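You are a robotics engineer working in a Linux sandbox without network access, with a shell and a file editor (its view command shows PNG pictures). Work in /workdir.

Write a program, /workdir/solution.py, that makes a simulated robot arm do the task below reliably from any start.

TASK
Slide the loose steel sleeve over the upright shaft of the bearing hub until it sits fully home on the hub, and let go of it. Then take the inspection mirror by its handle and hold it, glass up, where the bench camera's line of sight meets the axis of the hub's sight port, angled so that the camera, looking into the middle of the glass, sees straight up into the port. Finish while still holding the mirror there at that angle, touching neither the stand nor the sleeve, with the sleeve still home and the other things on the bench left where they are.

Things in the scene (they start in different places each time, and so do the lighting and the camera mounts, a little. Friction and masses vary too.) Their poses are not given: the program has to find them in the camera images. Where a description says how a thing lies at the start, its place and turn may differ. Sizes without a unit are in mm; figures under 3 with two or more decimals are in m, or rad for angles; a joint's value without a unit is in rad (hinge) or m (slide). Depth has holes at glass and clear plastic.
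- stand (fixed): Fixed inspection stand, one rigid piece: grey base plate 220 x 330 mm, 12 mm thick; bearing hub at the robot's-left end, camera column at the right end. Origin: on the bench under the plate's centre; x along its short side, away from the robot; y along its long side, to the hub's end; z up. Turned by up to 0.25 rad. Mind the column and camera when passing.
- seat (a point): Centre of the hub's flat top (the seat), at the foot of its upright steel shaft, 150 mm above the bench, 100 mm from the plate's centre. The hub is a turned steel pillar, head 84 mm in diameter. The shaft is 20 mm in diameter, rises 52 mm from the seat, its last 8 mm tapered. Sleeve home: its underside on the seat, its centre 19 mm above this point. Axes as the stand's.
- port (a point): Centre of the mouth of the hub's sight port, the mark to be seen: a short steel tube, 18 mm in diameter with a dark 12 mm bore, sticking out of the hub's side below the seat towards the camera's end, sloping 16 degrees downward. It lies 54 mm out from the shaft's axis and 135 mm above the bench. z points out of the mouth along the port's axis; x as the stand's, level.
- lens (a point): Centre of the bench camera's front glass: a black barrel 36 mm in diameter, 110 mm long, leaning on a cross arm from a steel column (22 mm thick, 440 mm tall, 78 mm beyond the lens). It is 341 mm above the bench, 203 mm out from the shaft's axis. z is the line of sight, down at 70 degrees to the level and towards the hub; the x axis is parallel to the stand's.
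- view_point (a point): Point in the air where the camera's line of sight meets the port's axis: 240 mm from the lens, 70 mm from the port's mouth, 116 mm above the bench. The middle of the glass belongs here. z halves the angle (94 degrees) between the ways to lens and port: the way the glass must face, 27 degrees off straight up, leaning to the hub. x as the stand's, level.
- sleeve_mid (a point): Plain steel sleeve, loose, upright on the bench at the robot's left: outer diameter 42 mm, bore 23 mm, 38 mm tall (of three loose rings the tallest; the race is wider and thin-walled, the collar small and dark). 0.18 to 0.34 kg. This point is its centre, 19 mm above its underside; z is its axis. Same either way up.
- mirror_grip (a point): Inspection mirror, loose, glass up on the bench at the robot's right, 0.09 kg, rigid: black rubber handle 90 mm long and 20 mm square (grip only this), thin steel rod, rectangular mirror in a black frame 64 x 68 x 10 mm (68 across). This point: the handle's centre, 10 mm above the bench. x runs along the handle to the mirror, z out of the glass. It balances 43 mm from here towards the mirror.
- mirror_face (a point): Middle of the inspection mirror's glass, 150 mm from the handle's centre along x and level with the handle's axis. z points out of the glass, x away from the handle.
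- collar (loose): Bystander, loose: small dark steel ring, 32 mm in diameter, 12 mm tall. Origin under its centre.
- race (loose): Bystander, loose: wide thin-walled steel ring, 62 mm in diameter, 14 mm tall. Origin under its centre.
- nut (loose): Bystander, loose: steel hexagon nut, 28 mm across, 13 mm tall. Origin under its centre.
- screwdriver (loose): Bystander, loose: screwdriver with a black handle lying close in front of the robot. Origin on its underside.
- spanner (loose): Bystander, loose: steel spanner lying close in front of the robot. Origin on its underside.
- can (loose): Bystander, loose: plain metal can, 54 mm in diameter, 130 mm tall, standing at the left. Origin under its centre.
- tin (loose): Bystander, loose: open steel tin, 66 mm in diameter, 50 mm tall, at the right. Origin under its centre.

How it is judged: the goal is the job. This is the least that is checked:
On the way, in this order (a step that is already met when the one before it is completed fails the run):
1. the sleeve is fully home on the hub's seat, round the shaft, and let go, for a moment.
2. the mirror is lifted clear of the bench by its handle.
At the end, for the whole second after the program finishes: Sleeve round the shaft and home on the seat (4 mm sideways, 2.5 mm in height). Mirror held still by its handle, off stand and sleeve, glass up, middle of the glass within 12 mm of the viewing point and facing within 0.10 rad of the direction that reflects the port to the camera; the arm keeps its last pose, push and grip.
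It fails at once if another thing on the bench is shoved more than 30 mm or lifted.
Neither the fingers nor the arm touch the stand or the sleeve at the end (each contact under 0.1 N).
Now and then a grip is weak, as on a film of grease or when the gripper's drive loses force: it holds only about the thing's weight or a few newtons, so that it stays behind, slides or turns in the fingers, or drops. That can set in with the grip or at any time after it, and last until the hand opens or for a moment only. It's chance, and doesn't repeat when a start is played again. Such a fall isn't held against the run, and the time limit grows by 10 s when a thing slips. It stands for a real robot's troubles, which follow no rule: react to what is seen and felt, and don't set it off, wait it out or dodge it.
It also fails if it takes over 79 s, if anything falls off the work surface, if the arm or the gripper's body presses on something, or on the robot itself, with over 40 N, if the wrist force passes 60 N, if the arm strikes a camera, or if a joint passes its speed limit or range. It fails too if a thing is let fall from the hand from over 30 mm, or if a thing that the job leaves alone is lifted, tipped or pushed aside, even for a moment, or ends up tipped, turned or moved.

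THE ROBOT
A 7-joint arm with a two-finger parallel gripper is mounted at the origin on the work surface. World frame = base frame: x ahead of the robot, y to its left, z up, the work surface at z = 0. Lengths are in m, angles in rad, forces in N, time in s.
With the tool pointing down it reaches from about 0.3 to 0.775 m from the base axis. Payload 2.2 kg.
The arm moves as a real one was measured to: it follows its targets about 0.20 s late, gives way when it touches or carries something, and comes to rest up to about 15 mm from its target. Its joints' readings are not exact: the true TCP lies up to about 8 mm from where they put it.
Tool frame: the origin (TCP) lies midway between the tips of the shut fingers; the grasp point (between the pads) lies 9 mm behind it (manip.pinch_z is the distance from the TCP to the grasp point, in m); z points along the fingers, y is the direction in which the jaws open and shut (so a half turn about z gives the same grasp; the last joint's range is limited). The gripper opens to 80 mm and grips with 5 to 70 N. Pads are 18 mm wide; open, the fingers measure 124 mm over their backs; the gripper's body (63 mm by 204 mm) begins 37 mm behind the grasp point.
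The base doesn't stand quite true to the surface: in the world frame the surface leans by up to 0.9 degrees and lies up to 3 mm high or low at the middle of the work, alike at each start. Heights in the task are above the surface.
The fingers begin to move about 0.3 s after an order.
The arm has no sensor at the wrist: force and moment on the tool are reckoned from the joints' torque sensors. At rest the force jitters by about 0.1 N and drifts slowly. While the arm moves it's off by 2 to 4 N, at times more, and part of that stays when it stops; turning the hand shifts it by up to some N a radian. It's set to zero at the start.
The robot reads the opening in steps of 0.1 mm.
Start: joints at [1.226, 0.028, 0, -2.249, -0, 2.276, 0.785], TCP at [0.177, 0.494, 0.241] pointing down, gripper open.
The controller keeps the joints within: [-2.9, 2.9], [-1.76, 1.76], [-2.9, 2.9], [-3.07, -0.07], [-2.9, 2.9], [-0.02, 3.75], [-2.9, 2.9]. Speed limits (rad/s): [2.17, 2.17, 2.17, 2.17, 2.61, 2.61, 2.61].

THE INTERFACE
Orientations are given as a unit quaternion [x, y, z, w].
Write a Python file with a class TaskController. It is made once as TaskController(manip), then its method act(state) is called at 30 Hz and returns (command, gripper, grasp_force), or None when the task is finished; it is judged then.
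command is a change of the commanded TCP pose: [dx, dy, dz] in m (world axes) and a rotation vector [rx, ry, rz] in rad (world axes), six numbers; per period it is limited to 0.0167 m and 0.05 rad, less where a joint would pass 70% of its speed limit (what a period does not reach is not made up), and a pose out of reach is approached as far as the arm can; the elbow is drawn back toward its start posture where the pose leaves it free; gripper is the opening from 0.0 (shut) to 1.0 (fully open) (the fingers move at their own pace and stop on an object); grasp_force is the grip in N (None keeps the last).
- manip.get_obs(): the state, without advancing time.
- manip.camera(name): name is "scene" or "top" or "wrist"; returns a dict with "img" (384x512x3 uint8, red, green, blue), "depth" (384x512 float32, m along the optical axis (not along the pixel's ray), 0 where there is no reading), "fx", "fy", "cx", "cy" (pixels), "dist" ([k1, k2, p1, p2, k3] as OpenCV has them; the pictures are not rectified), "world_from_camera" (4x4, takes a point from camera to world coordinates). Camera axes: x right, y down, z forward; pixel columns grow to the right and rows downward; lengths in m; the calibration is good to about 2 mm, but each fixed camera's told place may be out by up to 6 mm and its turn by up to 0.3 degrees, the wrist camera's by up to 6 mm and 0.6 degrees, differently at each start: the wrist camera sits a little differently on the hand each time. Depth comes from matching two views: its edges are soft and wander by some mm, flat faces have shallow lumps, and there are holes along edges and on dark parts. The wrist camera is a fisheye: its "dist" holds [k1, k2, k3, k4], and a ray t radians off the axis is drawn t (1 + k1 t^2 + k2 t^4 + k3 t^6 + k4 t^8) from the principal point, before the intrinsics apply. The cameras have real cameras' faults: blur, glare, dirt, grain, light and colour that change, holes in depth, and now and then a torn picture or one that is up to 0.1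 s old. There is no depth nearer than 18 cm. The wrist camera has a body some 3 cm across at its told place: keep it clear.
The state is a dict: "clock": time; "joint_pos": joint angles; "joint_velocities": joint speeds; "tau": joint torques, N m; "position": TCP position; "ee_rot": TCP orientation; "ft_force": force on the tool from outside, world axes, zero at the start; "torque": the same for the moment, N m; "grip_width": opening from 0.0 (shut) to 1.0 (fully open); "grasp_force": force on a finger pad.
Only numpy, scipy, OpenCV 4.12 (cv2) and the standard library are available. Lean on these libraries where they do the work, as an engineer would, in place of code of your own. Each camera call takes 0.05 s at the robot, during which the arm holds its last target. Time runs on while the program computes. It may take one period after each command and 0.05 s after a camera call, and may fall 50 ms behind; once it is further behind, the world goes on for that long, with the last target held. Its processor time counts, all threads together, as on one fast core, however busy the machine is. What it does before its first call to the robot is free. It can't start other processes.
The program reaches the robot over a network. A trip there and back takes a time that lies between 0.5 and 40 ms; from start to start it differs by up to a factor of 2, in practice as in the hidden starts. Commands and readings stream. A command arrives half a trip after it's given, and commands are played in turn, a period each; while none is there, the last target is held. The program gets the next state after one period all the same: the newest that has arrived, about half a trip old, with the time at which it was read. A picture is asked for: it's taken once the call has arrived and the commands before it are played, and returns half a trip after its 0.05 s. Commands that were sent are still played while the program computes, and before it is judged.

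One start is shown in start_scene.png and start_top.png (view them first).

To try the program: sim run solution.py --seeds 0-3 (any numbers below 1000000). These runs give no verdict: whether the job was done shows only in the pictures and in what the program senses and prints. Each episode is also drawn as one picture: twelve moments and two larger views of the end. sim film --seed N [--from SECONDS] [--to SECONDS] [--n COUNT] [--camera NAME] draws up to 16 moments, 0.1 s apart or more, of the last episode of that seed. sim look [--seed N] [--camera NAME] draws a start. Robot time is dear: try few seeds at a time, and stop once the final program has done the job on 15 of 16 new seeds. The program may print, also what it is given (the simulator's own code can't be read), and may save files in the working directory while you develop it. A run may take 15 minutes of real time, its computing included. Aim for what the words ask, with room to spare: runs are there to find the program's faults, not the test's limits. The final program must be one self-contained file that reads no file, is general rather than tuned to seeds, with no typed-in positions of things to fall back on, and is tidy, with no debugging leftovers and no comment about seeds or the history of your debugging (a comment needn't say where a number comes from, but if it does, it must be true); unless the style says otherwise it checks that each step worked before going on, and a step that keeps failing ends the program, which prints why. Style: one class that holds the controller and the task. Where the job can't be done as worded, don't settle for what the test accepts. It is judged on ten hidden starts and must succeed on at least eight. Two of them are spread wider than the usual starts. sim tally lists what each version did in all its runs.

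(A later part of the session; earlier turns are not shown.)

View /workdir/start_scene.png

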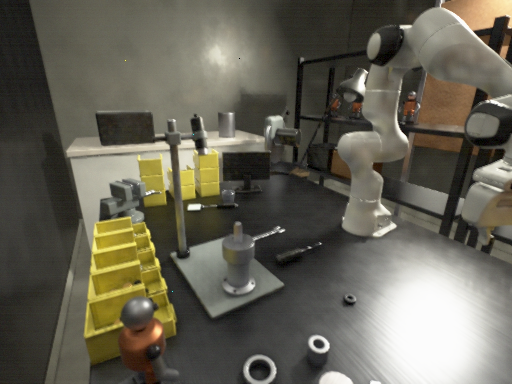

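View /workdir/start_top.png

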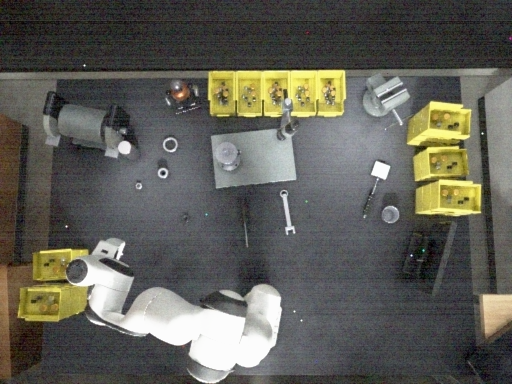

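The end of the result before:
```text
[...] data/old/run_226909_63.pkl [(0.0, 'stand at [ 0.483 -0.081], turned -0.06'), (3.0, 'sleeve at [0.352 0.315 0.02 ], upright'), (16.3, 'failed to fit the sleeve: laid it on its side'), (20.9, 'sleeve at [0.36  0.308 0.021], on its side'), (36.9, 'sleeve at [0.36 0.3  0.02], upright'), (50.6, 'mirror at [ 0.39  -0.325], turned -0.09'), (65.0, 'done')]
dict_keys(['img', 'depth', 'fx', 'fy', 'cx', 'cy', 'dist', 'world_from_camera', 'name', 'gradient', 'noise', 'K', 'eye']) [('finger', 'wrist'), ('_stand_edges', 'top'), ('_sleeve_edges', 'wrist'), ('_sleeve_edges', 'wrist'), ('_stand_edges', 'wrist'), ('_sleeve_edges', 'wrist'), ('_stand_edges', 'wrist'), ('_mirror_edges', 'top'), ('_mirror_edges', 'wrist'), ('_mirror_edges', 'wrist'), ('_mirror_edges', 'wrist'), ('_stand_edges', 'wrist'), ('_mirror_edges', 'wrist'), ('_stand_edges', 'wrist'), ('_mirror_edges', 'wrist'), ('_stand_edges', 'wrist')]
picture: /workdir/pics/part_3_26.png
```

```bash
cd /workdir; python3 - <<'E'
import pickle,cv2,numpy as np
out=[]
for n in ['225308_62','225329_75','225286_67','226905_62','226907_64','226909_63']:
    d=pickle.load(open(f'data/old/run_{n}.pkl','rb'))
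    a=[x for x in d['F'] if x['view']['name']=='top'][0]['view']['img']; b=d['end']['top']['img']
    g=lambda i: cv2.cvtColor(i,cv2.COLOR_RGB2GRAY)
    im=cv2.resize(np.dstack([g(b),g(b),g(a)])[90:300,90:420],None,fx=2.7,fy=2.7,interpolation=cv2.INTER_CUBIC)
    cv2.putText(im,n,(10,30),0,1,(0,255,0),2); out.append(im)
cv2.imwrite('pics/by3.png',np.vstack([np.hstack(out[i:i+2]) for i in (0,2,4)]))
E
```

View /workdir/pics/by3.png

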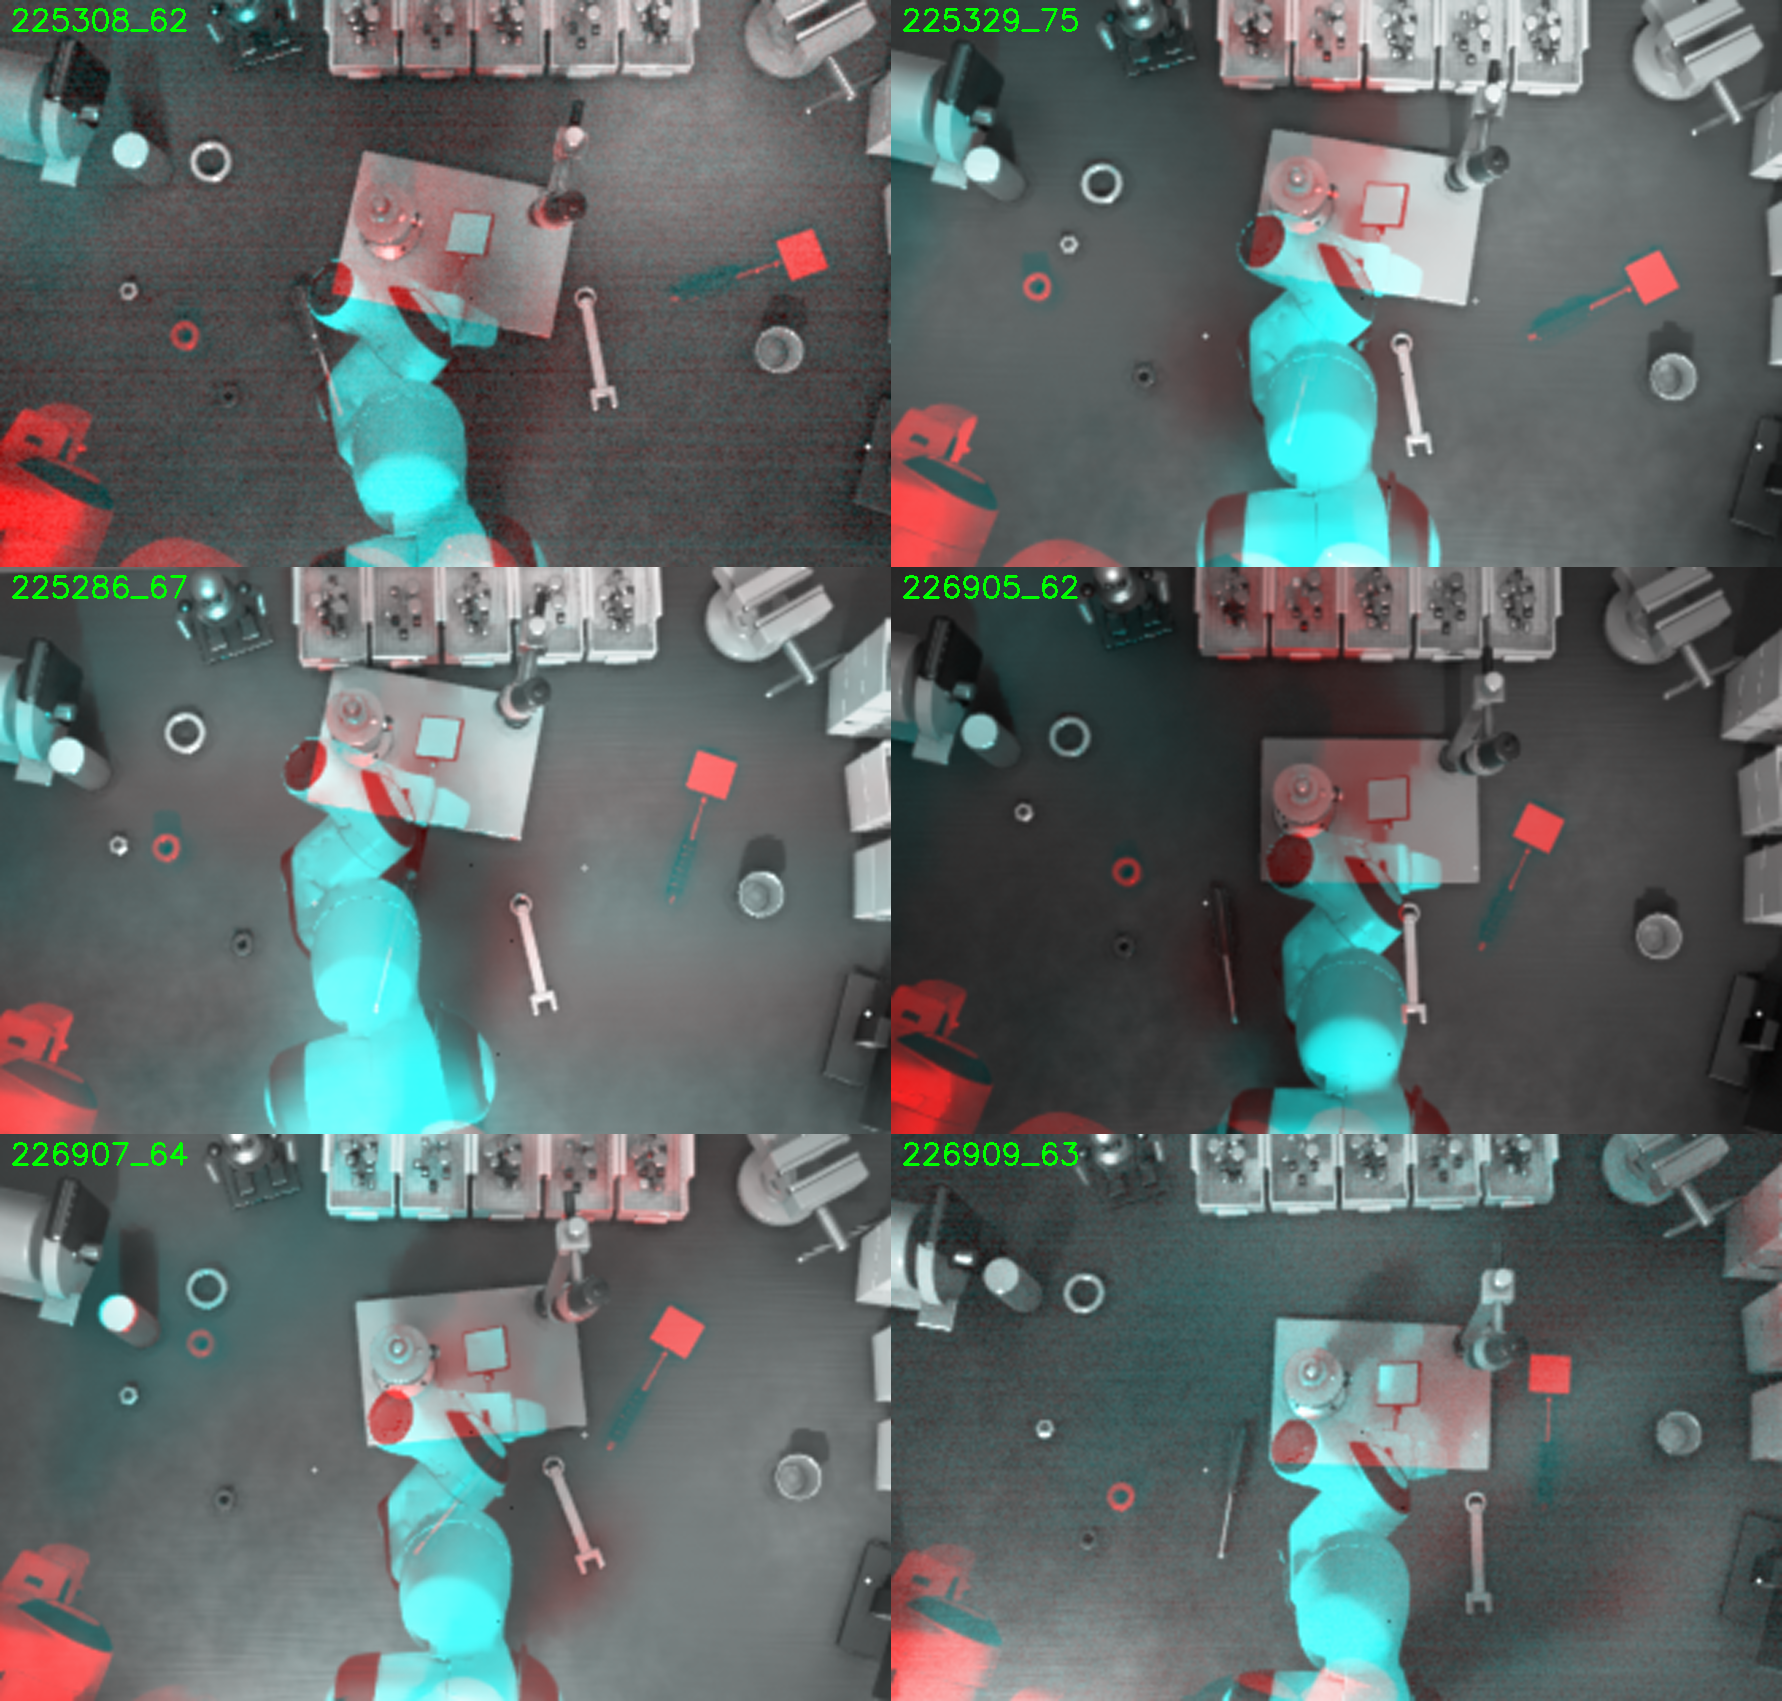

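```bash
cd /workdir; python3 - <<'E'
import pickle,cv2,numpy as np
out=[]
for n in ['225279_66','225280_64','225322_72','226630_53']:
    d=pickle.load(open(f'data/old/run_{n}.pkl','rb'))
    a=[x for x in d['F'] if x['view']['name']=='top'][0]['view']['img']; b=d['end']['top']['img']
    g=lambda i: cv2.cvtColor(i,cv2.COLOR_RGB2GRAY)
    im=cv2.resize(np.dstack([g(b),g(b),g(a)])[90:300,90:420],None,fx=2.7,fy=2.7,interpolation=cv2.INTER_CUBIC)
    cv2.putText(im,n,(10,30),0,1,(0,255,0),2); out.append(im)
cv2.imwrite('pics/by3.png',np.vstack([np.hstack(out[i:i+2]) for i in (0,2)]))
E
cat dev/clear.py dev/off.py; sed -n 1,395p solution.py
```

```bash
cd /workdir; sed -n 560,900p solution.py
```

View /workdir/pics/by3.png

```text
from off import *
for fn in sys.argv[1:]:
    d=pickle.load(open(fn,'rb'));c=ctl({},d['L'][0]);c.stand=d['stand'];best=(1,0);q3=0;r=None
    for l in d['L'][::3]:
        setst(c,l);x=c._room(c.tool,l['joint_pos'],l['grip_width']*.08)
        if apply(np.linalg.inv(c.stand),l['position'])[1]<.03: best=min(best,(x,l['clock']))
    f=[f for f in d['F'] if f['model']=='_mirror_edges' and f['view']['name']=='wrist'][0]
    t0=[t for t,m in d['msgs'] if m.startswith('mirror at')][0];L=[l for l in d['L'] if t0<=l['clock']<=f['st']['clock']-.5]
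    G=[L[0]['goal']]
    for l in L:
        ch=difference(l['goal'],G[-1])
        if np.linalg.norm(ch[:3])/.04+np.linalg.norm(ch[3:])/.3>.8: G.append(l['goal'])
    o=[]
    for k in(.85,.92,.95):
        q=L[0]['joint_pos']
        for g in G: q=c._joints_for(g,q*(1,1,k/.85,1,1,1,1))
        o.append(round(q[2],2))
    print(fn[-13:-4],'least room to stand %.0f mm at %.1f'%(best[0]*1e3,best[1]),'q3 %.2f'%L[-1]['joint_pos'][2],np.array(o))
import sys;sys.path.insert(0,'/workdir')
import pickle,numpy as np,cv2,time,importlib
import solution as S
from solution import *
cv2.setNumThreads(1)
np.set_printoptions(precision=4,suppress=True,linewidth=200)
class M:
    pinch_z=.0088
    def __init__(s,d): s.d=d
    def camera(s,n): return s.d[n]
def ctl(d,st):
    c=TaskController(M(d));setst(c,st);return c
def setst(c,st):
    c.state=st;c.tool=pose(st['position'],Rotation.from_quat(st['ee_rot']).as_rotvec());c.goal=c.sent=c.tool
def draw(c,view,items,zoom=None,size=512,txt=''):
    im=view['img'][...,::-1]; px=[]
    for model,at,bl in items:
        e=c._visible_edges(view,model,at,bl)
        if len(e): px.append(c._project(view,apply(at,e[:,:3])))
    px=np.vstack(px) if px else np.array([[0,0],[511,383.]])
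    lo,hi=px.min(0),px.max(0);h=max(hi-lo)/2+14;ce=(lo+hi)/2;k=size/(2*h)
    A=np.array([[k,0,size/2-k*ce[0]],[0,k,size/2-k*ce[1]]])
    im=cv2.warpAffine(im,A,(size,size),flags=cv2.INTER_CUBIC)
    if im.max()<200: im=cv2.convertScaleAbs(im,alpha=230/im.max())
    for p in px@A[:,:2].T+A[:,2]: cv2.circle(im,tuple(np.round(p).astype(int)),1,(0,0,255),-1)
    cv2.putText(im,txt,(3,14),0,.45,(0,255,255));return im
def sheet(ims,n,f):
    ims=list(ims)
    while len(ims)%n: ims.append(ims[0]*0)
    cv2.imwrite(f,np.vstack([np.hstack(ims[k:k+n]) for k in range(0,len(ims),n)]))
"""Fit a sleeve over a hub's shaft, then hold an inspection mirror at the hub's viewing point.

Things are found in the fixed cameras and measured in the wrist camera, by depth or by their edges.
The thing in the hand and the place it goes to are measured in that same camera, so most of the
camera's mounting error and of the arm's reading error cancels. Poses are 4x4 matrices, units SI.
"""
from collections import deque
from itertools import product

import cv2
import numpy as np
from scipy.spatial.transform import Rotation
from scipy.stats import norm, qmc

PERIOD = 1 / 30
LAG_TICKS = 7                   # periods by which the arm trails its target
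SERVO_GAIN = 4.0                # 1/s, integral gain against friction and sag
MAX_TRIM = np.repeat((0.025, 0.08), 3)
LEVEL = np.array([1, 1, 0, 1, 1, 1])      # the axes to servo when the height is left alone
MAX_OPENING = 0.080
GRIP_FORCE = 60.0
TOUCH_FORCE = 8.0
TRIES = 6

# Stand, in its own frame.
PLATE = np.array([0.110, 0.165, 0.012])         # half length, half width, thickness
SEAT = np.array([0.0, 0.100, 0.150])
SEAT_RADIUS, SHAFT_RADIUS, SHAFT_HEIGHT, TAPER = 0.042, 0.010, 0.052, 0.008
PORT_SLOPE, SIGHT_SLOPE = np.radians(16), np.radians(70)
VIEW_POINT = np.array([0.0, SEAT[1] - 0.054 - 0.070 * np.cos(PORT_SLOPE),
                       0.135 - 0.070 * np.sin(PORT_SLOPE)])
GLASS_TILT = (SIGHT_SLOPE - PORT_SLOPE) / 2
STAND_RODS = [((0, 0.100, 0.020), (0, 0.100, 0.125), 0.047),         # hub: from, to, radius
              ((0, 0.100, 0.150), (0, 0.100, 0.192), 0.012),         # shaft
              ((0, 0.054, 0.137), (0, 0.070, 0.140), 0.010),         # port
              ((0, -0.106, 0.350), (0, -0.139, 0.440), 0.022),       # camera
              ((0.078, -0.140, 0.020), (0.078, -0.140, 0.435), 0.016),   # column
              ((0, -0.130, 0.410), (0.130, -0.140, 0.410), 0.022)]   # cross arm
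LANES = (0.16, 0.20, 0.13)      # distances from the stand's middle at which the hand may pass it

# Sleeve, about its centre.
SLEEVE_RADIUS, BORE_RADIUS, SLEEVE_HALF = 0.021, 0.0115, 0.019
CHAMFER = 0.0008
HOME = SEAT + (0, 0, SLEEVE_HALF)               # its centre when seated, in the stand's frame
SLEEVE_GRIP_HEIGHT = 0.006                      # of the grasp point above the centre
SLEEVE_BOXES = [((0, 0, 0), (0.021, 0.021, 0.019))]                  # centre, half sizes

# Mirror, about the point of the handle's axis where it is gripped, close to where it balances.
GRIP_OFFSET = 0.032
HANDLE_ENDS = (-0.045 - GRIP_OFFSET, 0.045 - GRIP_OFFSET)
HANDLE_HALF = 0.010
GLASS_X, GLASS_HALF = 0.150 - GRIP_OFFSET, (0.029, 0.031)
ROD_STEPS = [(0.018, 0.042, 0.0037, 6), (0.050, 0.074, 0.0027, 6)]   # from, to, radius, samples
MIRROR_BOXES = [((0.005, 0, 0), (0.095, 0.010, 0.010)), ((GLASS_X, 0, -0.005), (0.032, 0.034, 0.005))]
TIN_HEIGHT = 0.050

# Arm: modified Denavit-Hartenberg rows (a, d, sine of the twist) and spheres (link, x, y, z, r).
DH = [(0, 0.333, 0), (0, 0, -1), (0, 0.316, 1), (0.0825, 0, 1), (-0.0825, 0.384, -1), (0, 0, 1),
      (0.088, 0, 1)]
TCP_OFFSET = 0.2192
JOINT_LOW = np.array([-2.9, -1.76, -2.9, -3.07, -2.9, -0.02, -2.9])
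JOINT_HIGH = np.array([2.9, 1.76, 2.9, -0.07, 2.9, 3.75, 2.9])
JOINT_SPEED = np.array([2.17, 2.17, 2.17, 2.17, 2.61, 2.61, 2.61])
ARM_SPHERES = np.array([
    (2, 0, 0, -0.20, 0.065), (2, 0, 0, -0.09, 0.065), (2, 0.08, 0.05, 0, 0.06), (3, 0, 0, 0.05, 0.06),
    (3, -0.08, 0.08, 0, 0.06), (4, 0, 0, -0.22, 0.058), (4, 0, 0.05, -0.18, 0.045),
    (4, 0, 0.08, -0.13, 0.035), (4, 0, 0.09, -0.07, 0.035), (4, 0, 0.08, 0, 0.052),
    (4, 0, 0.01, 0, 0.055), (5, 0.088, 0.035, 0, 0.048), (5, 0.088, -0.015, 0, 0.048),
    (6, 0, 0, 0.075, 0.047), (6, 0.042, 0.042, 0.083, 0.03)])
HAND_BOXES = [((0, 0, -0.080), (0.0315, 0.102, 0.034)), ((0.065, 0, -0.097), (0.028, 0.018, 0.020))]

# Outline of an open finger on the side that faces the wrist camera: x, and strokes from (y, z) to (y, z).
FINGER_FACE = 0.009
FINGER_STROKES = np.array([(49, -4.5, 49, -18), (54.3, -4.5, 54.3, -18), (41, -4, 54, -4),
                           (56, -19.5, 65.5, -33), (50, -20, 58, -32)]) / 1000

POSE_SAMPLES = norm.ppf(qmc.Sobol(6, scramble=False).random(2048).clip(0.005, 0.995))
CELL = 0.004                                    # of the maps of the bench
MAP_ORIGIN, MAP_SHAPE = np.array([0.0, -0.75]), (210, 375)
MAP_PLACES = MAP_ORIGIN + CELL * np.moveaxis(np.indices(MAP_SHAPE), 0, -1)
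IN_REACH = np.abs(np.linalg.norm(MAP_PLACES, axis=2) - 0.52) < 0.28


def pose(xyz=(0, 0, 0), rotvec=(0, 0, 0)):
    result = np.eye(4)
    result[:3, :3] = cv2.Rodrigues(np.array(rotvec, float))[0]
    result[:3, 3] = xyz
    return result


def apply(transform, points):
    return np.asarray(points) @ transform[:3, :3].T + transform[:3, 3]


def moved(start, change):
    """The pose shifted, and turned about its own origin, by six numbers in world axes."""
    result = pose(start[:3, 3] + change[:3], change[3:])
    result[:3, :3] = result[:3, :3] @ start[:3, :3]
    return result


def difference(end, start):
    """The six numbers that move start to end."""
    turn = Rotation.from_matrix(end[:3, :3] @ start[:3, :3].T).as_rotvec()
    return np.r_[end[:3, 3] - start[:3, 3], turn]


def raised(start, height):
    return pose((0, 0, height)) @ start


def heading(of):
    return np.arctan2(of[1, 0], of[0, 0])


def map_cells(points):
    return tuple(np.round((points[..., :2] - MAP_ORIGIN) / CELL).astype(int).T)


def rod_spheres(start, end, radius):
    count = 2 + int(np.linalg.norm(np.subtract(end, start)) / radius)
    return np.c_[np.linspace(start, end, count), np.full(count, radius)]


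def placed(transform, spheres):
    return np.c_[apply(transform, spheres[:, :3]), spheres[:, 3]]


def hidden(eye, points, spheres):
    """Which points have a sphere between them and the eye."""
    rays, centres = points - eye, spheres[:, :3] - eye
    length2 = (rays ** 2).sum(1)[:, None]
    dots = rays @ centres.T
    along = np.clip(dots / length2, 0, 1)
    gap2 = (centres ** 2).sum(1) - 2 * along * dots + along ** 2 * length2
    return (gap2 < spheres[:, 3] ** 2).any(1)


def box_distance(points, centre, half):
    excess = np.abs(points - centre) - half
    return np.linalg.norm(np.maximum(excess, 0), axis=1) + np.minimum(excess.max(1), 0)


def line_edges(start, end, count, bright_left=0):
    """Edge samples, as rows: point, direction, 1 if the left side is the brighter (0: either)."""
    start, step = np.array(start, float), np.subtract(end, start)
    points = start + (np.arange(count)[:, None] + 0.5) / count * step
    return np.c_[points, np.tile(step / np.linalg.norm(step), (count, 1)), np.full(count, bright_left)]


def circle_edges(centre, radius, count, start=0.0, span=2 * np.pi):
    angle = start + (np.arange(count) + 0.5) / count * span
    cos, sin, zero = np.cos(angle), np.sin(angle), np.zeros(count)
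    return np.c_[np.c_[cos, sin, zero] * radius + centre, -sin, cos, zero, zero]


def rectangle_edges(centre, half, count):
    corners = np.array([(1, -1, 0), (1, 1, 0), (-1, 1, 0), (-1, -1, 0)]) * (*half, 0) + centre
    return np.vstack([line_edges(corners[i - 1], corners[i], count, 1) for i in range(4)])


def flank_edges(eye, foot, radius, height, count):
    """The sides of an upright cylinder and the near part of its foot, as the eye sees them."""
    offset = eye[:2] - foot[:2]
    if np.hypot(*offset) < 1.3 * radius:
        return np.empty((0, 7))
    facing, half = np.arctan2(offset[1], offset[0]), np.arccos(radius / np.hypot(*offset))
    feet = [foot + radius * np.array([np.cos(a), np.sin(a), 0]) for a in (facing - half, facing + half)]
    return np.vstack([line_edges(p, p + (0, 0, height), count) for p in feet]
                     + [circle_edges(foot, radius, 2 * count, facing - half, 2 * half)])


class TaskController:
    """The task is a generator that yields one command per period; a failed step raises RuntimeError."""

    DOWN = pose(rotvec=(np.pi, 0, 0))
    STAND_SPHERES = np.vstack([rod_spheres(*rod) for rod in STAND_RODS])
    HAND_SPHERES = rod_spheres((0, -0.08, -0.07), (0, 0.08, -0.07), 0.075)
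    SLEEVE_SPHERES = rod_spheres((0, 0, -0.010), (0, 0, 0.010), 0.024)
    MIRROR_SPHERES = np.vstack([rod_spheres((HANDLE_ENDS[0], 0, 0), (GLASS_X, 0, 0), 0.013),
                                (GLASS_X, 0, 0, 0.046)])

    def __init__(self, manip):
        self.manip = manip
        self.state = self.tool = None       # latest reading, and the tool's pose in it
        self.goal = self.sent = None        # where the tool should be, and the target given for that
        self.trim = np.zeros(6)
        self.past_targets = deque(maxlen=LAG_TICKS + 1)     # (goal, trim)
        self.past_tools = deque(maxlen=5)
        self.opening = MAX_OPENING
        self.held_width = None              # jaw opening on the thing in the hand
        self.held_boxes = []                # its (pose in the tool, centre, half sizes)
        self.pick_pose = None               # the tool's pose when it took that thing
        self.rest_poses = []                # tool poses in which it can be set down
        self.weak_ticks = 0
        self.put_back_range = 0.0           # from the pick pose, within which a weak grip is renewed
        self.mount = self.told_mount = None     # wrist camera in the tool
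        self.stand = self.bench = None      # the stand's pose, and the plane of the bench
        self.clutter = np.empty((0, 3))     # points on the other things
        self.ruled_out = np.zeros(MAP_SHAPE, bool)          # where a lump is not the sleeve
        self.task = self._task()

    def act(self, state):
        self.state = state
        self.tool = pose(state["position"], Rotation.from_quat(state["ee_rot"]).as_rotvec())
        self.past_tools.append(self.tool)
        if self.goal is None:
            self.goal = self.sent = self.tool
        command = next(self.task, None)
        return None if command is None else (command, self.opening / MAX_OPENING, GRIP_FORCE)

    def _say(self, text):
        print(f"{self.state['clock']:5.1f} s  {text}")

    # ------------------------------------------------------------------ the task

    def _task(self):
        for name, step in (("find the stand", self._find_stand), ("fit the sleeve", self._fit_sleeve),
                           ("aim the mirror", self._aim_mirror)):
            for attempt in range(TRIES):
                try:
                    if attempt:
                        yield from self._recover()
                    yield from step(attempt)
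                    break
                except RuntimeError as fault:
                    self._say(f"failed to {name}: {fault}")
            else:
                self._say(f"giving up: could not {name} in {TRIES} tries")
                return
        self._say("done")

    def _recover(self):
        """Set down whatever is still in the hand, open it and withdraw upward."""
        if self.stand is None:
            yield from self._wait(0.3)
            return
        if self.held_width:
            try:
                yield from self._set_down()
            except RuntimeError as fault:
                if self.held_width:
                    raise
                self._say(f"while setting it down, {fault}")
        yield from self._release(0.064)
        yield from self._move(raised(self.goal, np.clip(0.08 - self.tool[2, 3], 0.02, 0.08)))

    def _set_down(self):
        self.put_back_range = 0.0
        rest = self._best_pose([(tool, 0.05 * np.linalg.norm(difference(tool, self.tool)[:3]))
                                for tool in self.rest_poses], self.held_width, enough=0.004)
        away = difference(self.tool, rest)
        if np.hypot(*away[:2]) > 0.02:
            yield from self._travel(raised(rest, np.clip(away[2], 0.03, 0.07)))
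        else:
            yield from self._move(raised(rest, np.clip(away[2], 0.0, 0.03)))
        yield from self._lower(raised(rest, -0.002), force=2 * TOUCH_FORCE)     # enough to flatten a drooping mirror

    def _calibrate_wrist_camera(self):
        """Find where the camera sits on the hand from where it sees the open fingers."""
        view = self._look("wrist")
        self.told_mount = self.mount = np.linalg.inv(self.tool) @ view["world_from_camera"]
        lens = self.mount[:3, 3]
        edges = np.vstack([line_edges((FINGER_FACE, side * y0, z0) - lens, (FINGER_FACE, side * y1, z1) - lens, 10)
                           for side in (-1, 1) for y0, z0, y1, z1 in FINGER_STROKES])
        seen, support = self._fit(view, lambda eye: edges, [self.tool @ pose(lens)], (3, 3, 3, 4, 4, 4))
        mount = pose(lens) @ np.linalg.inv(seen) @ view["world_from_camera"]
        if support > 0.5 and np.linalg.norm(mount[:3, 3] - lens) < 0.010:
            self.mount = mount
        self._say(f"wrist camera {(1000 * (self.mount[:3, 3] - lens)).round(1)} mm from its told place")

    def _find_stand(self, attempt):
        if self.mount is None:
            self._calibrate_wrist_camera()
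        top = self._look("top")
        points = self._points(top)
        self.bench = self._bench_plane(points)
        self.bench[2] = -self.bench[:2] @ points[:, :2].mean(0)     # far depth has the slope, not the height
        edges = rectangle_edges((0, 0, 0), PLATE[:2], 60)
        for guess in self._match(top, edges, PLATE[2], np.arange(-0.5, 0.5, 0.025)):
            stand = guess @ pose((0, 0, -PLATE[2]))
            on_hub = np.linalg.norm(points - apply(stand, SEAT), axis=1) < SEAT_RADIUS
            if on_hub.sum() > 80:
                self.stand = self._fit(top, self._stand_edges, [stand], (3, 3, 1, 3, 3, 12))[0]
                self._note_clutter([top, self._look("scene")])
                self._say(f"stand at {self.stand[:2, 3].round(3)}, turned {heading(self.stand):.2f}")
                yield from self._tick()
                return
        raise RuntimeError("no plate with a hub on it in the top picture")

    def _fit_sleeve(self, attempt):
        near_hub = np.linalg.norm((self.tool[:3, 3] - apply(self.stand, SEAT))[:2]) < 0.04
        if attempt and near_hub and (yield from self._sleeve_is_home()):
            return
        sleeve, upright = yield from self._find_sleeve(attempt)
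        if not upright:
            yield from self._stand_sleeve_up(sleeve)
            sleeve, upright = yield from self._inspect_sleeve(sleeve[:3, 3])
            if not upright:
                raise RuntimeError("the sleeve still lies on its side")
        in_hand = yield from self._pick_sleeve(sleeve)
        yield from self._insert_sleeve(in_hand)
        yield from self._release(0.064)
        if not (yield from self._sleeve_is_home()):
            raise RuntimeError("the sleeve is not on the seat")

    def _find_sleeve(self, attempt):
        if attempt and self.tool[2, 3] < 0.15:      # rise until the wrist camera has depth on the bench
            yield from self._travel(self._best_pose(
                [(raised(self.goal, height - self.goal[2, 3]), 0) for height in (0.17, 0.15, 0.13)], self.opening))
        if attempt:
            yield from self._rest()
        place = self._sleeve_in_depth([self._look("wrist", 1), self._look("scene", 1), self._look("top")], 0.5)
        if place is None:
            yield from self._park()
            place = self._sleeve_in_depth([self._look(name) for name in ("wrist", "scene", "top")], 0.25)
        if place is None:
            self.ruled_out[:] = 0
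            raise RuntimeError("nothing of the sleeve's size in sight")
        sleeve, upright = yield from self._inspect_sleeve(place)
        if not attempt:
            self._rule_out(self.clutter[self.clutter[:, 2] > 0.028], 0.012)
        return sleeve, upright

    def _rule_out(self, points, radius):
        """Mark places where a lump is known not to be the sleeve."""
        marks = np.ones(MAP_SHAPE, np.uint8)
        marks[map_cells(points)] = 0
        self.ruled_out |= cv2.distanceTransform(marks, cv2.DIST_L2, 3) * CELL < radius

    def _inspect_sleeve(self, place):
        """Look down on the place; return the sleeve's pose and whether it stands upright."""
        self._forget_clutter(np.r_[place, 0.045][None])
        grasp = self._best_pose(self._upright_grasps(place), 0.064)
        yield from self._travel(self._best_pose([(raised(grasp, h), 0) for h in (0.16, 0.14, 0.20)], 0.064))
        yield from self._rest()
        view = self._look("wrist")
        sleeve = self._sleeve_from_points(view, place)
        if sleeve is None:
            sleeve, support = self._fit(view, self._sleeve_edges, [pose(place)], (6, 6, 3, 15, 15, 0))
            if support < 0.65:
                self._rule_out(place[None], 0.03)
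                raise RuntimeError("what was taken for the sleeve does not look like it")
        self._note_clutter([view], near=sleeve[:3, 3])
        self._forget_clutter(np.r_[sleeve[:3, 3], 0.034][None])
        upright = abs(sleeve[2, 2]) > 0.7
        self._say(f"sleeve at {sleeve[:3, 3].round(3)}, {'upright' if upright else 'on its side'}")
        return sleeve, upright

    def _sleeve_from_points(self, view, near):
        """The sleeve's pose from the depth of its top: a ring if it stands, a ridge if it lies; or None."""
        place = self._sleeve_in_depth([view], 0.3, near)
        if place is None:
            return None
        level = self._level(place, self._bench_plane(self._points(view), 0.004))
        points = apply(np.linalg.inv(level), self._points(view))
        points = points[(np.hypot(points[:, 0], points[:, 1]) < 0.032) & (points[:, 2] < 0.06)]
        if (points[:, 2] > 0.031).sum() < 40:
            return None
        top = np.percentile(points[points[:, 2] > 0.031, 2], 85)
        cap = points[points[:, 2] > top - 0.007, :2].astype(np.float32)
        centre, radius = cv2.minEnclosingCircle(cap)
        if not (0.017 < radius < 0.029 and 0.034 < top < 0.047):
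            return None
        if (np.linalg.norm(cap - centre, axis=1) < 0.007).mean() < 0.05:
            return level @ pose((*centre, top - SLEEVE_HALF))
        ridge = points[points[:, 2] > top - 0.003, :2]
        axis = np.linalg.eigh(np.cov(ridge.T))[1][:, 1]
        return level @ pose((*centre, top - SLEEVE_RADIUS), np.pi / 2 * np.array([-axis[1], axis[0], 0]))

    def _upright_grasps(self, centre):
        """Poses, each with its cost, in which the hand can take an upright sleeve from above."""
        bearing = np.arctan2(centre[1], centre[0])
        easiest = (bearing + heading(self.stand)) / 2
        tip = centre + (0, 0, SLEEVE_GRIP_HEIGHT - self.manip.pinch_z)
        return [(pose(tip, (0, 0, yaw)) @ self.DOWN, 0.004 * abs(yaw - easiest))
                for yaw in easiest + np.radians(np.arange(-90, 106, 15))]

    def _stand_sleeve_up(self, sleeve):
        """Take a lying sleeve with the hand leaning one way and set it down leaning the other."""
        centre, reach = sleeve[:3, 3], pose((0, 0, self.manip.pinch_z))
        axis = np.arctan2(sleeve[1, 2], sleeve[0, 2])
        options = []
        for yaw, leans in product((axis, axis + np.pi), ((-0.8, 0.6), (0.6, -0.8), (-0.9, 0.3),
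                                                         (0.3, -0.9), (-0.9, 0.1), (0.1, -0.9))):
            take, leave = (pose(centre, (0, 0, yaw)) @ pose(rotvec=(0, lean, 0)) @ self.DOWN @ reach
                           for lean in leans)
            room = min(self._route_room([self.goal, raised(take, 0.07), take, leave], 0.070))
            options.append((min(room, 0.012) + 0.01 * abs(leans[0] - leans[1]), take, leave))
        _, take, leave = max(options, key=lambda option: option[0])
        self.opening = 0.070
        yield from self._travel(raised(take, 0.07))
        yield from self._rest()
        yield from self._grasp(take, 2 * SLEEVE_RADIUS, 0.0)
        yield from self._move(raised(self.goal, 0.035))
```

```text
        above = mirror @ self.DOWN
        yield from self._travel(self._best_pose(
            [(self._drawn_back(raised(above, height), back), 0.05 * (0.075 - height) + 0.1 * back)
             for height, back in product((0.075, 0.055, 0.04), (0, 0.025, 0.05))], self.opening))
        yield from self._rest()
        view = self._look("wrist")
        guesses = [mirror @ pose((GLASS_X, 0, 0), (0, 0, turn)) @ pose((-GLASS_X, 0, 0)) for turn in (0, -0.1, 0.1)]
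        seen, support = self._fit(view, self._mirror_edges, guesses, (9, 9, 4, 15, 25, 35))
        if support < 0.5:
            raise RuntimeError("the mirror does not show in the wrist camera")
        self.clutter = self.clutter + (apply(seen, (GLASS_X, 0, 0)) - apply(mirror, (GLASS_X, 0, 0))) * (1, 1, 0)
        mirror = seen
        grasp = self._handle_grasp(mirror)
        yield from self._move(raised(grasp, 0.028), 0.12, servo=1)
        yield from self._grasp(grasp, 2 * HANDLE_HALF, np.inf)
        in_hand = self._take_on(mirror, MIRROR_BOXES)
        self.rest_poses += [self.stand @ pose((x - GLASS_X, y, PLATE[2] + HANDLE_HALF)) @ np.linalg.inv(in_hand)
                            for x, y in ((0.025, -0.050), (0.025, -0.030), (0.025, -0.070))]
        yield from self._move(raised(self.goal, 0.015))
        yield from self._move(self._best_pose([(self._drawn_back(raised(self.goal, 0.025), back), 0.1 * back)
                                               for back in (0, 0.025, 0.05)], self.held_width))
        yield from self._rest()
        return self._mirror_in_hand(self._look("wrist"), in_hand, (2, 3, 2, 15, 15, 15))

    def _mirror_in_hand(self, view, in_hand, spread=(1, 1, 1, 5, 15, 5)):
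        expected = view["tool"] @ in_hand
        mirror, support = self._fit(view, self._mirror_edges, [expected], spread)
        change = np.linalg.inv(expected) @ mirror
        if support < 0.5 or abs(change[2, 0]) > 0.06 or abs(change[2, 3]) > 0.006:
            raise RuntimeError("the mirror has moved in the fingers")
        return np.linalg.inv(view["tool"]) @ mirror

    # ------------------------------------------------------------------ moving

    def _tick(self, servo=0):
        """One period. Along the axes set in servo, the arm's error is integrated into the trim."""
        self.past_targets.append((self.goal, self.trim))
        felt_goal, felt_trim = self.past_targets[0]
        error = difference(felt_goal, self.tool) - (self.trim - felt_trim)     # Smith predictor
        self.trim = np.clip(self.trim + SERVO_GAIN * PERIOD * servo * error, -MAX_TRIM, MAX_TRIM)
        command = difference(moved(self.goal, self.trim), self.sent)
        command /= max(1, np.linalg.norm(command[:3]) / 0.016, np.linalg.norm(command[3:]) / 0.048)
        self.sent = moved(self.sent, command)
        yield command
        if self.held_width:
            self._watch_grip()

    def _watch_grip(self):
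        if self.state["grip_width"] * MAX_OPENING < self.held_width - 0.007:
            self.held_width, self.held_boxes = None, []
            raise RuntimeError("it slipped out of the fingers")
        self.weak_ticks = self.weak_ticks + 1 if self.state["grasp_force"] < 0.7 * GRIP_FORCE else 0
        carried = np.linalg.norm(self.tool[:3, 3] - self.pick_pose[:3, 3])
        if self.weak_ticks > 4 and carried < self.put_back_range:
            raise RuntimeError("the grip has gone weak")

    def _wait(self, seconds):
        for _ in range(round(seconds / PERIOD)):
            yield from self._tick()

    def _is_still(self):
        change = difference(self.tool, self.past_tools[0])
        return np.linalg.norm(change[:3]) < 0.0007 and np.linalg.norm(change[3:]) < 0.004

    def _rest(self, touching=False):
        """Wait until the arm stands still enough for a picture.

        If it stands far from its target with nothing in the way, the robot has cut some commands
        short: the target is then taken to be where the arm is, and the rest is made up.
        """
        for _ in range(2):
            for tick in range(45):
                if tick > LAG_TICKS and self._is_still():
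                    break
                yield from self._tick()
            missing = difference(self.sent, self.tool)
            if touching or np.linalg.norm(missing[:3]) < 0.020 and np.linalg.norm(missing[3:]) < 0.06:
                return
            goal, self.goal, self.sent, self.trim = self.goal, self.tool, self.tool, np.zeros(6)
            yield from self._move(goal, 0.08)

    def _move(self, end, speed=0.22, servo=0):
        """Move the goal in a straight line. Without servo the trim fades, as friction changes sides."""
        start, change = self.goal, difference(end, self.goal)
        distance = np.linalg.norm(change[:3])
        seconds = max(distance / speed, np.sqrt(distance / 0.25), np.linalg.norm(change[3:]) / 0.75,
                      self._joint_time(end))
        axes = np.ones(6)
        axes[:3] -= (change[:3] / max(distance, 0.01)) ** 2     # lag along the way is no error
        for u in np.linspace(0, 1, int(seconds / PERIOD) + 2)[1:]:
            self.goal = moved(start, u * u * (3 - 2 * u) * change)
            if not np.any(servo):
                self.trim = 0.9 * self.trim
            yield from self._tick(servo * axes)

    def _settle(self, tolerance, seconds, axes=np.ones(6)):
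        """Servo until the tool is at its goal along those axes, or the time is up."""
        for _ in range(round(seconds / PERIOD)):
            error = difference(self.goal, self.tool) * axes
            slow = np.linalg.norm(difference(self.tool, self.past_tools[0])[:3]) < 0.002
            if slow and np.linalg.norm(error[:3]) < tolerance and np.linalg.norm(error[3:]) < 0.015:
                return
            yield from self._tick(axes if slow else LEVEL)

    def _lower(self, end, aim_above=np.inf, force=TOUCH_FORCE):
        """Go down to the end pose or until something pushes back; servo sideways above aim_above."""
        start, change = self.goal, difference(end, self.goal)
        unloaded = self.state["ft_force"][2]
        ticks = 1 + int(np.linalg.norm(change[:3]) / 0.04 / PERIOD)
        for tick in range(1, ticks + LAG_TICKS + 2):
            self.goal = moved(start, min(tick / ticks, 1) * change)
            yield from self._tick(LEVEL * (self.tool[2, 3] > aim_above))
            if self.state["ft_force"][2] - unloaded > force:
                self.goal = raised(self.goal, max(self.tool[2, 3] - 0.008 - self.goal[2, 3], 0))
                return

    def _grasp(self, grasp, width, put_back_range):
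        yield from self._move(raised(grasp, 0.003), 0.08, servo=1)
        self.goal = grasp
        yield from self._settle(0.002, 1.0)
        self.opening = 0.0
        for _ in range(50):
            yield from self._tick()
            if self.state["grasp_force"] > 0.6 * GRIP_FORCE:
                break
        yield from self._wait(0.1)
        self.pick_pose = self.tool
        found = self.state["grip_width"] * MAX_OPENING
        if abs(found - width) > 0.005:
            raise RuntimeError(f"the fingers closed to {1000 * found:.0f} mm, not {1000 * width:.0f} mm")
        self.held_width, self.weak_ticks, self.put_back_range = found, 0, put_back_range
        self.rest_poses = [self.pick_pose]

    def _release(self, opening):
        """Take the load off the hand and open it."""
        self.held_width, self.held_boxes = None, []
        self.opening = opening
        self.goal, self.trim = self.tool, np.zeros(6)
        for _ in range(45):
            yield from self._tick()
            if self.state["grip_width"] * MAX_OPENING > opening - 0.006:
                return

    # ------------------------------------------------------------------ keeping clear

    @staticmethod
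    def _links(joints):
        frames, frame = [], np.eye(4)
        for (a, d, twist), angle in zip(DH, joints):
            c, s, flat = np.cos(angle), np.sin(angle), 1 - abs(twist)
            frame = frame @ np.array([[c, -s, 0, a], [s * flat, c * flat, -twist, -twist * d],
                                      [s * twist, c * twist, flat, flat * d], [0, 0, 0, 1]])
            frames.append(frame)
        return np.array(frames)

    def _joints_for(self, tool, joints):
        """The joint angles that the arm is likely to reach the pose with, or None."""
        joints = np.multiply(joints, (1, 1, 0.85, 1, 1, 1, 1))     # the elbow is drawn back
        for _ in range(15):
            links = self._links(joints)
            tip = links[6] @ pose((0, 0, TCP_OFFSET), (0, 0, -np.pi / 4))
            error = difference(tool, tip)
            if np.abs(error).max() < 0.002:
                inside = np.all((joints > JOINT_LOW + 0.04) & (joints < JOINT_HIGH - 0.04))
                return joints if inside else None
            axes = links[:, :3, 2]
            jacobian = np.c_[np.cross(axes, tip[:3, 3] - links[:, :3, 3]), axes].T
            step = jacobian.T @ np.linalg.solve(jacobian @ jacobian.T + 1e-4 * np.eye(6), error)
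            joints = joints + step / max(1, np.abs(step).max() / 0.6)
        return None

    def _arm_spheres(self, joints):
        links = self._links(joints)[ARM_SPHERES[:, 0].astype(int)]
        centres = np.einsum("nij,nj->ni", links[:, :3, :3], ARM_SPHERES[:, 1:4]) + links[:, :3, 3]
        return np.c_[centres, ARM_SPHERES[:, 4]]

    def _room(self, tool, joints, opening):
        """The least distance from the arm, the hand and its load to the stand and the clutter."""
        if joints is None:
            return -1.0
        near = self.clutter[np.abs(self.clutter - tool[:3, 3]).max(1) < 0.24]
        things = np.vstack([placed(self.stand, self.STAND_SPHERES), np.c_[near, np.zeros(len(near))]])
        arm = self._arm_spheres(joints)
        tall = things[things[:, 2] > 0.08]
        room = (np.linalg.norm(arm[:, None, :3] - tall[:, :3], axis=2) - arm[:, 3:] - tall[:, 3]).min()
        local = apply(np.linalg.inv(tool), things[:, :3])
        fingers = [((0, 0, -0.010), (0.010, opening / 2 + 0.012, 0.010)),
                   ((0, 0, -0.033), (0.011, opening / 2 + 0.022, 0.013))]
        for centre, half in HAND_BOXES + fingers:
            room = min(room, (box_distance(local, centre, half) - things[:, 3]).min())
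        for in_hand, centre, half in self.held_boxes:
            distance = box_distance(apply(np.linalg.inv(in_hand), local), centre, half)
            room = min(room, (distance - things[:, 3]).min())
        return room

    def _best_pose(self, options, opening, enough=0.025):
        """Of the (pose, cost) options, the one with the best balance of room and cost."""
        best, best_worth = None, -np.inf
        for tool, cost in sorted(options, key=lambda option: option[1]):
            if enough - cost <= best_worth:
                break
            worth = min(self._room_at(tool, opening), enough) - cost
            if worth > best_worth:
                best, best_worth = tool, worth
        if best_worth < -0.5:
            raise RuntimeError("it lies out of the arm's reach")
        return best

    def _room_at(self, tool, opening):
        """The room in a pose with the hand pointing down, once the elbow has settled."""
        bearing = np.arctan2(tool[1, 3], tool[0, 3])
        twist = (bearing - heading(tool) + np.pi / 4 + np.pi) % (2 * np.pi) - np.pi
        return self._room(tool, self._joints_for(tool, (bearing, 0.2, 0, -2.2, 0, 2.4, twist)), opening)

    def _along(self, start, end, joints):
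        """Poses along a straight move, each with its joint angles (None if it is out of reach)."""
        change = difference(end, start)
        count = 1 + int(np.linalg.norm(change[:3]) / 0.04 + np.linalg.norm(change[3:]) / 0.3)
        for u in np.linspace(0, 1, count + 1):
            tool = moved(start, u * change)
            joints = None if joints is None else self._joints_for(tool, joints)
            yield tool, joints

    def _joint_time(self, end):
        """The time that a move to the end pose needs for the joints to stay well under their limits."""
        path = [joints for _, joints in self._along(self.goal, end, self.state["joint_pos"]) if joints is not None]
        if len(path) < 2:
            return 0.0
        return (len(path) - 1) * np.max(np.abs(np.diff(path, axis=0)) / JOINT_SPEED) / 0.36

    def _route_room(self, route, opening):
        """The least room on each leg of the route."""
        joints, rooms = self.state["joint_pos"], []
        for start, end in zip(route, route[1:]):
            path = list(self._along(start, end, joints))[1:]
            rooms.append(min(self._room(tool, angles, self.held_width or opening) for tool, angles in path))
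            joints = path[-1][1]
        return np.array(rooms)

    def _drawn_back(self, tool, distance):
        """The pose shifted toward the robot's side of the stand."""
        return pose(-distance * self.stand[:3, 0]) @ tool

    def _in_lane(self, tool, lane, height):
        """The pose in a lane, abreast of the given one, with the hand square to the stand."""
        ahead = apply(np.linalg.inv(self.stand), tool[:3, 3])[0] + lane
        place = self._drawn_back(tool, max(ahead, 0))[:2, 3]
        return pose((*place, height), (0, 0, heading(self.stand))) @ self.DOWN

    def _routes(self, start, end):
        """Ways from start to end, simplest first: over the top, or round the robot's side of the stand."""
        low, high = sorted((start[2, 3], end[2, 3]))

        def at(tool, height):
            return raised(tool, height - tool[2, 3])

        if low > 0.06:
            yield [start, end]
        for height in sorted({max(high, least) for least in (0.13, 0.18, 0.26)}):
            yield [start, at(start, height), at(end, height), end]
        for lane, height in product(LANES, (0.13, 0.09)):
            out, back = self._in_lane(start, lane, max(height, start[2, 3])), self._in_lane(end, lane, height)
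            yield [start, out, back, at(end, max(end[2, 3], 0.07)), end]
            yield [start, at(start, max(start[2, 3], height)), out, back, at(end, max(end[2, 3], height)), end]
        for lane, (leave, enter) in product(LANES, ((0, 0.11), (0.11, 0))):   # in or out under the camera
            yield [start, self._drawn_back(start, leave), self._in_lane(start, lane, max(0.12, start[2, 3])),
                   self._in_lane(end, lane, 0.12), self._drawn_back(end, enter), end]

    def _plan(self, end):
        """The first route with room to spare, or else the one with most; and the least room on it."""
        ends = [self._room_at(tool, self.held_width or self.opening) for tool in (self.goal, end)]
        best = None
        for route in self._routes(self.goal, end):
            route = route[:1] + [b for a, b in zip(route, route[1:]) if not np.allclose(a, b, atol=1e-4)]
            if len(route) < 2:
                return route, ends[1]
            rooms = self._route_room(route, self.opening)
            wanted = np.full(len(rooms), 0.035)
            wanted[0] = min(wanted[0], ends[0] - 0.002)
            wanted[-1] = min(wanted[-1], ends[1] - 0.004)
            spare = np.min(rooms - wanted)
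            if best is None or spare > best[0]:
                best = (spare, route, rooms.min())
            if spare >= 0:
                return route, rooms.min()
        return best[1:]

    def _travel(self, end):
        """Go there clear of the stand and the clutter."""
        route, room = self._plan(end)
        long_way = abs(end[1, 3] - self.goal[1, 3]) > 0.25
        if long_way and not self.held_width and room < 0.015:
            # The elbow trails after a long swing, and would bring the forearm too near.
            yield from self._follow(*self._plan(self._in_lane(end, LANES[0], 0.12)))
            for _ in range(round(4 / PERIOD)):
                if abs(self.state["joint_pos"][2]) < 0.07:
                    break
                yield from self._tick()
            route, room = self._plan(end)
        yield from self._follow(route, room)

    def _follow(self, route, room):
        if room < -0.005:       # more than the padding of the spheres
            raise RuntimeError("there is no clear way there")
        for waypoint in route[1:]:
            yield from self._move(waypoint)

    def _note_clutter(self, views, near=None):
        """Keep what stands on the bench as columns of points: afresh, or corrected near a place."""
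        cells = []
        for view in views:
            heights = self._height_map(view)
            rows, columns = np.nonzero(heights > (0.008 if view["name"] == "wrist" else 0.027))
            tops = heights[rows, columns]
            if view["name"] == "top":       # it flattens thin rims such as the tin's
                tops = np.maximum(tops, TIN_HEIGHT)
            cells.append(np.c_[MAP_ORIGIN + CELL * np.c_[rows, columns], tops])
        cells = np.vstack(cells)
        cells = cells[~self._over_plate(cells, 0.015)]
        cells[:, 2] += np.c_[cells[:, :2], np.ones(len(cells))] @ self.bench
        points = np.vstack([cells[cells[:, 2] > drop] - (0, 0, drop) for drop in np.arange(0, 0.2, 0.03)])
        voxels = np.round(points / (0.008, 0.008, 0.02)) @ (1e6, 1e3, 1)
        points = points[np.unique(voxels, return_index=True)[1]]
        if near is not None:
            heights = self._height_map(views[0])
            bare = np.isfinite(heights) & (cv2.dilate(np.nan_to_num(heights), np.ones((3, 3))) < 0.02)
            old = self.clutter[~bare[map_cells(self.clutter)]]
            points = np.vstack([old, points[np.linalg.norm(points[:, :2] - near[:2], axis=1) < 0.18]])
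        self.clutter = points

    def _forget_clutter(self, spheres):
        """Drop the points above and below the spheres, which stand for the thing to be taken."""
        gaps = np.linalg.norm(self.clutter[:, None, :2] - spheres[:, :2], axis=2) - spheres[:, 3]
        self.clutter = self.clutter[gaps.min(1) > 0]

    # ------------------------------------------------------------------ seeing

    def _look(self, name, frames=3):
        """A view: the median of a few frames, against grain and torn pictures, and its gradients."""
        shots = [self.manip.camera(name) for _ in range(frames)]
        view = dict(shots[frames // 2], name=name)
```

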